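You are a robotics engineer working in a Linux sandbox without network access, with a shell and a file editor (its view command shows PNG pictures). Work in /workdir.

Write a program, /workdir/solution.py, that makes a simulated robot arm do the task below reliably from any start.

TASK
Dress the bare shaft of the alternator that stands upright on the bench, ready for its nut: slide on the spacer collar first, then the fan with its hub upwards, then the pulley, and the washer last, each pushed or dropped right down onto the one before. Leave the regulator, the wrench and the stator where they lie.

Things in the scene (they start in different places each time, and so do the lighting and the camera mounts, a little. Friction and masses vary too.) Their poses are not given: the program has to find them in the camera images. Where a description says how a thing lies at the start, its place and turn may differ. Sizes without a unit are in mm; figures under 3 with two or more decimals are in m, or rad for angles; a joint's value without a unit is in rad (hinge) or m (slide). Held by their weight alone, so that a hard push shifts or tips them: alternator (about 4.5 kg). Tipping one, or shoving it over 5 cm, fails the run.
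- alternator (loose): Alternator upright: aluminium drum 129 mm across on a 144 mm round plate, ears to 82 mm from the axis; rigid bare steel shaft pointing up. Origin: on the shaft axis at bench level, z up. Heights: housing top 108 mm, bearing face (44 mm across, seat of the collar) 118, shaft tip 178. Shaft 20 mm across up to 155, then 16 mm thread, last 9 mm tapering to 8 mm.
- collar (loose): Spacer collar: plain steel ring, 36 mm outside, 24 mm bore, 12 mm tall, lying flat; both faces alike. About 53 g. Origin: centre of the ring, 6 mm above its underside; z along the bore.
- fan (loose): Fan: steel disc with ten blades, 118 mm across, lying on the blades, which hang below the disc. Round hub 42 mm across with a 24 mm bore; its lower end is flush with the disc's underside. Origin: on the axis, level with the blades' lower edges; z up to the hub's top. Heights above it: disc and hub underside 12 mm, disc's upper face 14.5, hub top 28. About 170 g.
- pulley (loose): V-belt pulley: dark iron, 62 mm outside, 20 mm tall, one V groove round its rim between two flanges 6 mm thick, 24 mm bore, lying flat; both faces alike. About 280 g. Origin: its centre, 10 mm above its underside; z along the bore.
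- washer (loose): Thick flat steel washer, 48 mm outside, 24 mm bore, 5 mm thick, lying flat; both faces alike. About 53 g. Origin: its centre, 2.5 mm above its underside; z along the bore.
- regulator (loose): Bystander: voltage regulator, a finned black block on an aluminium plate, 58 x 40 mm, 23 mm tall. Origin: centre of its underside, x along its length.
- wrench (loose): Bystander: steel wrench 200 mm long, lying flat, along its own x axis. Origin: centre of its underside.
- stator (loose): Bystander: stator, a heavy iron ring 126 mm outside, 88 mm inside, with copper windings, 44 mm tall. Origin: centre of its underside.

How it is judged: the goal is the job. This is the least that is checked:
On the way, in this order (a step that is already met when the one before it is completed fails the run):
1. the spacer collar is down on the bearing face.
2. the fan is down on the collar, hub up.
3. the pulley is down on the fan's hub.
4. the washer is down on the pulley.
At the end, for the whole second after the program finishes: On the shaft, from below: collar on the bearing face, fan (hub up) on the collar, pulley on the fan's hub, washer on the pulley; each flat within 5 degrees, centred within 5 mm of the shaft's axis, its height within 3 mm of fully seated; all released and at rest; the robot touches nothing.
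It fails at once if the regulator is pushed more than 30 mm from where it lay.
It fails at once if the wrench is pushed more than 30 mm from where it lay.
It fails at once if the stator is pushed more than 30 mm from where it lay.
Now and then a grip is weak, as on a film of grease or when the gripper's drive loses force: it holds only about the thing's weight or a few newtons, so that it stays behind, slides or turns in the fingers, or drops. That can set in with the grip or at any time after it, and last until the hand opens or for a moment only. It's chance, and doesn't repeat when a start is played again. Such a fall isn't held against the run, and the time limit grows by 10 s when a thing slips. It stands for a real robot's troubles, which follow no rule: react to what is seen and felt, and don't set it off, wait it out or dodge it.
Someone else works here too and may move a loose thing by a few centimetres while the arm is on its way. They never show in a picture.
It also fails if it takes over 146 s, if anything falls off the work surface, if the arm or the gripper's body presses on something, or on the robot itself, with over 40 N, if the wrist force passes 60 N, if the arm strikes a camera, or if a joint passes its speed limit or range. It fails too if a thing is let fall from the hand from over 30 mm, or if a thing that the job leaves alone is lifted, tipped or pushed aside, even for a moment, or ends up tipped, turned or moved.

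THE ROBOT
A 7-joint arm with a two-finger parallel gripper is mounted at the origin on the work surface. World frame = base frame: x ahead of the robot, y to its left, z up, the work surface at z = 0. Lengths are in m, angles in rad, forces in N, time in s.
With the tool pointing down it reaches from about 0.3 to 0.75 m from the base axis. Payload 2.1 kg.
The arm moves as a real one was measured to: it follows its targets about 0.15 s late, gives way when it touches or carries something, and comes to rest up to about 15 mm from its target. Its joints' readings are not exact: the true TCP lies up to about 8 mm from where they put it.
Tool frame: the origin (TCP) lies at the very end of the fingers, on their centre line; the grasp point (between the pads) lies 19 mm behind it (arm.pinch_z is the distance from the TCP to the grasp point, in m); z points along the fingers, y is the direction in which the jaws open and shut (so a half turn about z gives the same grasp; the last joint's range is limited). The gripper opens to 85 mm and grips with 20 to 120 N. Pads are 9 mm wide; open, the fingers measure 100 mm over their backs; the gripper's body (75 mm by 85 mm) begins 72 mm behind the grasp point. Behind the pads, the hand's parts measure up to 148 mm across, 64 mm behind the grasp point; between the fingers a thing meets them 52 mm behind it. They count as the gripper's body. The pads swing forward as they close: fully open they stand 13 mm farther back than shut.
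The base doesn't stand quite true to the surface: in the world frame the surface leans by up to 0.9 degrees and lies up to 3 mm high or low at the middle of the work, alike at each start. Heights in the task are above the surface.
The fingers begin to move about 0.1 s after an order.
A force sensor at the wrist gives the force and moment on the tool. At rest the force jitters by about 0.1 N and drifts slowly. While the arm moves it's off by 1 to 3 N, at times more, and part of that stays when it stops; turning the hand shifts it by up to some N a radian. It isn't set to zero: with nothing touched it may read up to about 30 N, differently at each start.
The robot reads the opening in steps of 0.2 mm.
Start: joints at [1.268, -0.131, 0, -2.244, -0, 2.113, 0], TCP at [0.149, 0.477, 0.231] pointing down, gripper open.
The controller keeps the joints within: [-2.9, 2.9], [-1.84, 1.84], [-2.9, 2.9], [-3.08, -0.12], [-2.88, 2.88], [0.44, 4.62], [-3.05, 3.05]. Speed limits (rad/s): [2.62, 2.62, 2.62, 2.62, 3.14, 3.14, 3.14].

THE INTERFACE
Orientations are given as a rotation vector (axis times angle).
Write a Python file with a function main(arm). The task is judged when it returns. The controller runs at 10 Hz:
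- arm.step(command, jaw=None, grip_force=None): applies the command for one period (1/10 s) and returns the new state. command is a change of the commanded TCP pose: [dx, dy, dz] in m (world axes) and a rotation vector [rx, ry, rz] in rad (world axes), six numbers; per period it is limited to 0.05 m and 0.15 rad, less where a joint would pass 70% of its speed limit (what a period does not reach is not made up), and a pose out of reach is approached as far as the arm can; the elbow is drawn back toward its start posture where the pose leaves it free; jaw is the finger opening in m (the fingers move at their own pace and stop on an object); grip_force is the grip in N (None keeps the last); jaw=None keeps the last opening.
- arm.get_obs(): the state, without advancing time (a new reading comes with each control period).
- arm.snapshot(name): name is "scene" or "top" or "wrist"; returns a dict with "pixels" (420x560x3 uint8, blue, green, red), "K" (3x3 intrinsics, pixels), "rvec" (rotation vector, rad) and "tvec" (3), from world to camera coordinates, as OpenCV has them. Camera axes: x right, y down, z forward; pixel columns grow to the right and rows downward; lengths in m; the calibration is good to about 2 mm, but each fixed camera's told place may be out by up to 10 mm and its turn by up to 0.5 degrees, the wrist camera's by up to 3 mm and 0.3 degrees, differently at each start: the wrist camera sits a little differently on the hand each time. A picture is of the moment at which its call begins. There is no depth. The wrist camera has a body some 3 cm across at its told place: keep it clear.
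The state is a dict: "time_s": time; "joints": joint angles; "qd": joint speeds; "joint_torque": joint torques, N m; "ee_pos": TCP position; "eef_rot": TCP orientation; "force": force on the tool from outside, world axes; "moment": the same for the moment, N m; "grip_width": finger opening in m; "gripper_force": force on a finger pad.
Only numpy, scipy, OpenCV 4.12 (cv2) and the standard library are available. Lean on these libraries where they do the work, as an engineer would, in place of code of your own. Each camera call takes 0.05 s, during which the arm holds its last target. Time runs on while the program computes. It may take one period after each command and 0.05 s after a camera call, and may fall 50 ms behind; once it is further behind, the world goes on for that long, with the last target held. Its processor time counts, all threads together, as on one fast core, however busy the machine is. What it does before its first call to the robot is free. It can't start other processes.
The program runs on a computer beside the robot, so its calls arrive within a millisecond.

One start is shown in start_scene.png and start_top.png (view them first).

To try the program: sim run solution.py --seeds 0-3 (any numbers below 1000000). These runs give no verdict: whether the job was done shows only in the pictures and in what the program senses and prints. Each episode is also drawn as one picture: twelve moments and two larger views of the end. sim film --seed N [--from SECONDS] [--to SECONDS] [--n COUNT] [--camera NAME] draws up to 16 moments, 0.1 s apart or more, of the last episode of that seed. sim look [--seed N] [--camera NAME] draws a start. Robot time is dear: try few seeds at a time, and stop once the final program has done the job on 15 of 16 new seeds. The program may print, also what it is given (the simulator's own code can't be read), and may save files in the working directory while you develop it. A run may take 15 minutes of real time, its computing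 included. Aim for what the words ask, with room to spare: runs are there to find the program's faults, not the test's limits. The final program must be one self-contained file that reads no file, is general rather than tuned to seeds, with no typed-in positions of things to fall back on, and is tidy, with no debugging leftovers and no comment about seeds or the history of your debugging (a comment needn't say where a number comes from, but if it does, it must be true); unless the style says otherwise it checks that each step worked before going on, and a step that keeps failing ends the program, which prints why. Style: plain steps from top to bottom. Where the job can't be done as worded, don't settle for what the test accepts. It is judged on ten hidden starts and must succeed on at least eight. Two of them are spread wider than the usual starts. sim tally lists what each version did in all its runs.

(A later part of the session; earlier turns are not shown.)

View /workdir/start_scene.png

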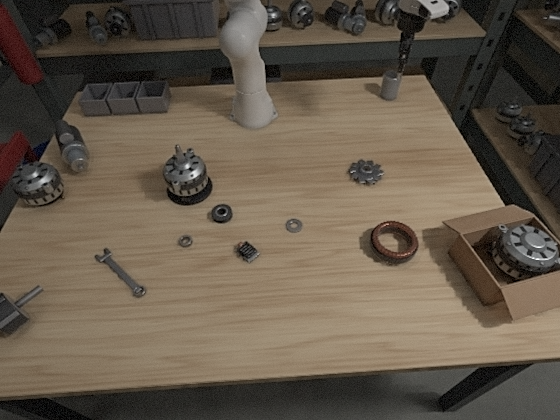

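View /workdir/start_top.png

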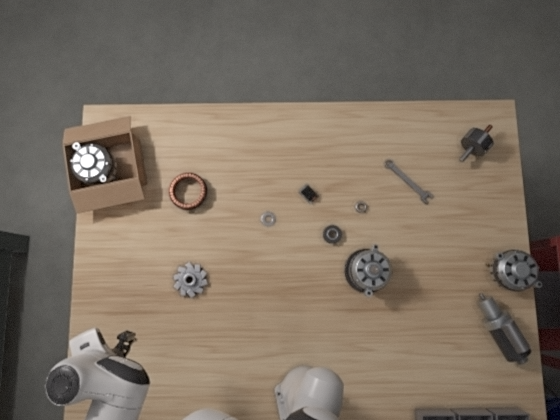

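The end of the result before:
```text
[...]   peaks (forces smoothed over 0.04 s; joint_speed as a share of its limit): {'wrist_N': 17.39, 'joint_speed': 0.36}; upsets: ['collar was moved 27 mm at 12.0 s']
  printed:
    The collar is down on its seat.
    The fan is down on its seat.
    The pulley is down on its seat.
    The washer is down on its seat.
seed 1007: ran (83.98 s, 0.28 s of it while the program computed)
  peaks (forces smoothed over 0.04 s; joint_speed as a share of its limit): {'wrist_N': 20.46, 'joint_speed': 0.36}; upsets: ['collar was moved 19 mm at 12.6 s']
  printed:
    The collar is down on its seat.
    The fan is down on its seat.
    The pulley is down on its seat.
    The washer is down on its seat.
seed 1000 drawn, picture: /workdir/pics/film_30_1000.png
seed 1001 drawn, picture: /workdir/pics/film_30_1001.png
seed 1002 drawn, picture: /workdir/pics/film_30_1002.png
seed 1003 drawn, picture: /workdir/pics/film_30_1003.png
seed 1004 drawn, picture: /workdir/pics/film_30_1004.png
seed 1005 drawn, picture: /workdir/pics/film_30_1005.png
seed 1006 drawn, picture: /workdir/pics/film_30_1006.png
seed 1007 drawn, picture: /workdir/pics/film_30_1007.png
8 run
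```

```bash
cd /workdir; sim run solution.py --seeds 1008-1015 | tee -a final.log | grep -v drawn; python3 - <<'E'
import cv2,glob,numpy as np
W=[];T=[]
for s in range(1000,1016):
    im=cv2.imread(glob.glob(f'pics/film_*_{s}.png')[0]);w=im[690:1010,170:490].copy();cv2.putText(w,str(s),(5,20),0,.6,(0,255,0),2);W.append(cv2.resize(w,(420,420)))
    T.append(np.hstack([im[:225,:300],im[450:675,900:1200]]))
cv2.imwrite('m.png',np.vstack([np.hstack(W[k:k+4]) for k in range(0,16,4)]))
cv2.imwrite('m2.png',np.vstack([np.hstack(T[k:k+3]) for k in range(0,15,3)]+[np.hstack([T[15],0*T[0],0*T[0]])]))
E
```

View /workdir/m.png

View /workdir/m2.png

```text
seed 1008: ran (86.16 s, 0.26 s of it while the program computed)
  peaks (forces smoothed over 0.04 s; joint_speed as a share of its limit): {'wrist_N': 23.62, 'joint_speed': 0.36}; upsets: ['collar was moved 19 mm at 10.1 s']
  printed:
    The collar is down on its seat.
    The fan is down on its seat.
    The pulley is down on its seat.
    The washer is down on its seat.
seed 1009: ran (81.77 s, 0.27 s of it while the program computed)
  peaks (forces smoothed over 0.04 s; joint_speed as a share of its limit): {'wrist_N': 18.84, 'joint_speed': 0.5}; upsets: ['collar was moved 32 mm at 10.7 s']
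  printed:
    The collar is down on its seat.
    The fan is down on its seat.
    The pulley is down on its seat.
    The washer is down on its seat.
seed 1010: ran (83.83 s, 0.33 s of it while the program computed)
  peaks (forces smoothed over 0.04 s; joint_speed as a share of its limit): {'wrist_N': 21.98, 'joint_speed': 0.43}
  printed:
    The collar is down on its seat.
    The fan is down on its seat.
    The pulley is down on its seat.
    The washer is down on its seat.
seed 1011: ran (88.75 s, 0.35 s of it while the program computed)
  peaks (forces smoothed over 0.04 s; joint_speed as a share of its limit): {'wrist_N': 21.55, 'joint_speed': 0.42}; upsets: ['collar was moved 32 mm at 11.2 s']
  printed:
    The collar is down on its seat.
    fan: the grip feels weak, gripping again.
    The fan is down on its seat.
    The pulley is down on its seat.
    washer: the grip feels weak, gripping again.
    The washer is down on its seat.
seed 1012: ran (86.34 s, 0.24 s of it while the program computed)
  peaks (forces smoothed over 0.04 s; joint_speed as a share of its limit): {'wrist_N': 16.17, 'joint_speed': 0.52}
  printed:
    The collar is down on its seat.
    The fan is down on its seat.
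    The pulley is down on its seat.
    The washer is down on its seat.
seed 1013: ran (85.86 s, 0.26 s of it while the program computed)
  peaks (forces smoothed over 0.04 s; joint_speed as a share of its limit): {'wrist_N': 18.21, 'joint_speed': 0.47}; upsets: ['collar was moved 30 mm at 10.9 s']
  printed:
    The collar is down on its seat.
    The fan is down on its seat.
    The pulley is down on its seat.
    The washer is down on its seat.
seed 1014: ran (93.07 s, 0.27 s of it while the program computed)
  peaks (forces smoothed over 0.04 s; joint_speed as a share of its limit): {'wrist_N': 17.54, 'joint_speed': 0.43}
  printed:
    The collar is down on its seat.
    The fan is down on its seat.
    The pulley is down on its seat.
    The washer is down on its seat.
seed 1015: ran (90.02 s, 0.32 s of it while the program computed)
  peaks (forces smoothed over 0.04 s; joint_speed as a share of its limit): {'wrist_N': 16.49, 'joint_speed': 0.42}; upsets: ['collar was moved 29 mm at 11.2 s']
  printed:
    The collar is down on its seat.
    fan: the grip feels weak, gripping again.
    The fan is down on its seat.
    The pulley is down on its seat.
    The washer is down on its seat.
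8 run
```

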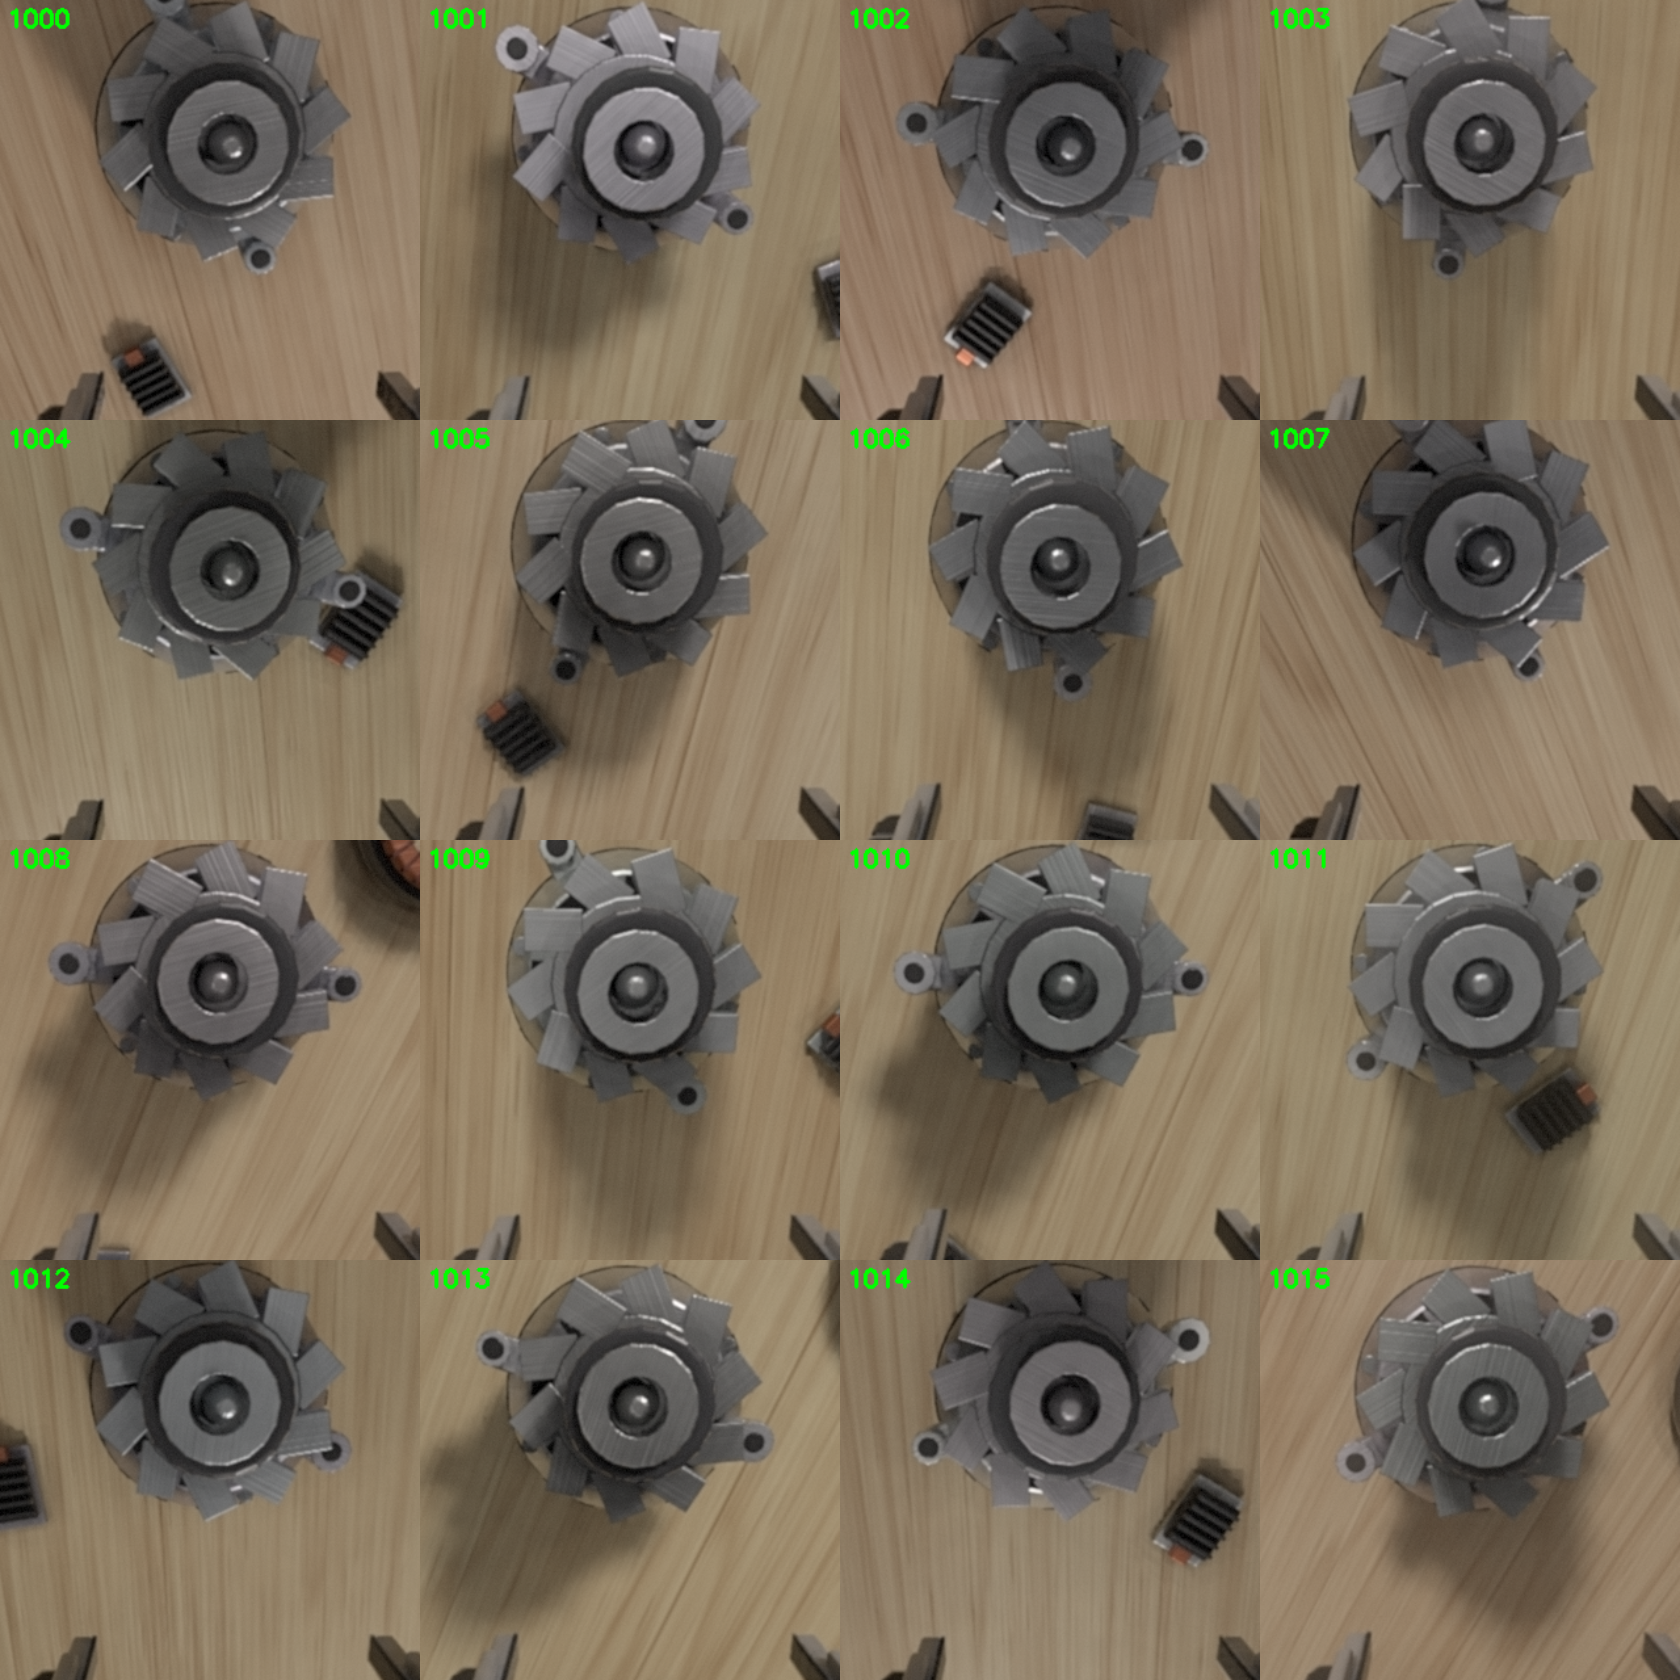

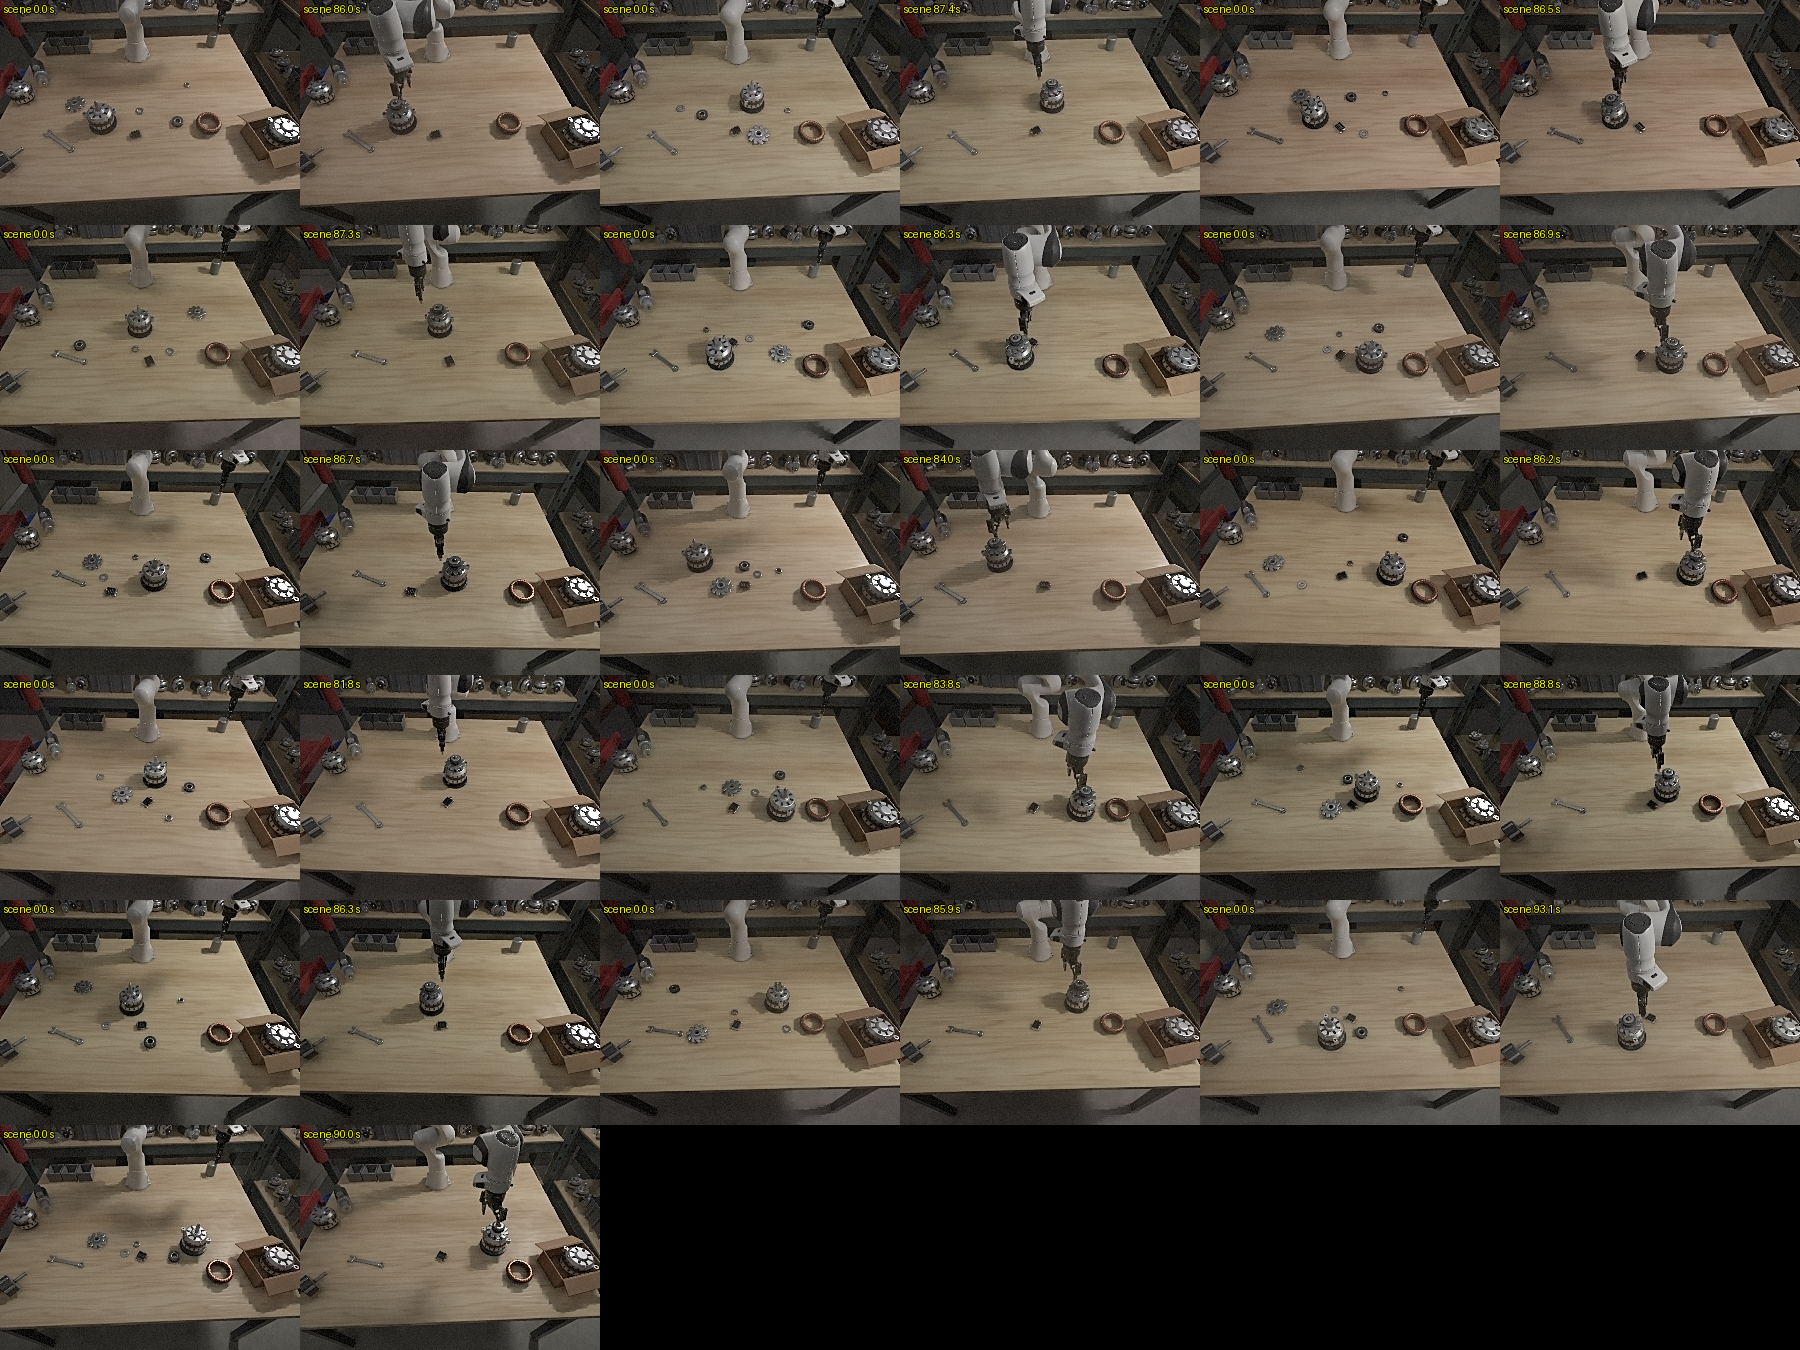

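```bash
cd /workdir; sim tally | tail -20; grep -n -i "DEV\b\|seed\|open(" solution.py
```

```text
version 1, probe0.py: 1 runs, on seeds 0; peak wrist force 0 N, highest fall 0 mm, largest shift of a thing to be left alone 0 mm
version 2, probe1.py: 1 runs, on seeds 0; peak wrist force 2 N, highest fall 0 mm, largest shift of a thing to be left alone 0 mm
version 3, dev.py: 1 runs, on seeds 0; peak wrist force 8 N, highest fall 0 mm, largest shift of a thing to be left alone 0 mm
version 4, dev.py: 4 runs, on seeds 0-3; peak wrist force 19 N, highest fall 1 mm, largest shift of a thing to be left alone 0 mm
version 5, dev.py: 4 runs, on seeds 2,18,20,33; peak wrist force 19 N, highest fall 1 mm, largest shift of a thing to be left alone 0 mm
version 6, dev.py: 1 runs, on seeds 2; peak wrist force 18 N, highest fall 192 mm, largest shift of a thing to be left alone 0 mm
version 7, dev.py: 2 runs, on seeds 4-5; peak wrist force 17 N, highest fall 98 mm, largest shift of a thing to be left alone 0 mm
version 8, dev.py: 2 runs, on seeds 6-7; peak wrist force 18 N, highest fall 78 mm, largest shift of a thing to be left alone 0 mm
version 9, dev.py: 4 runs, on seeds 14,28,32,41; peak wrist force 21 N, highest fall 1 mm, largest shift of a thing to be left alone 0 mm
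version 10, dev.py: 2 runs, on seeds 23,27; peak wrist force 22 N, highest fall 178 mm, largest shift of a thing to be left alone 10 mm
version 11, solution.py as it stands: 16 runs, on seeds 1000-1015; peak wrist force 27 N, highest fall 2 mm, largest shift of a thing to be left alone 3 mm
```

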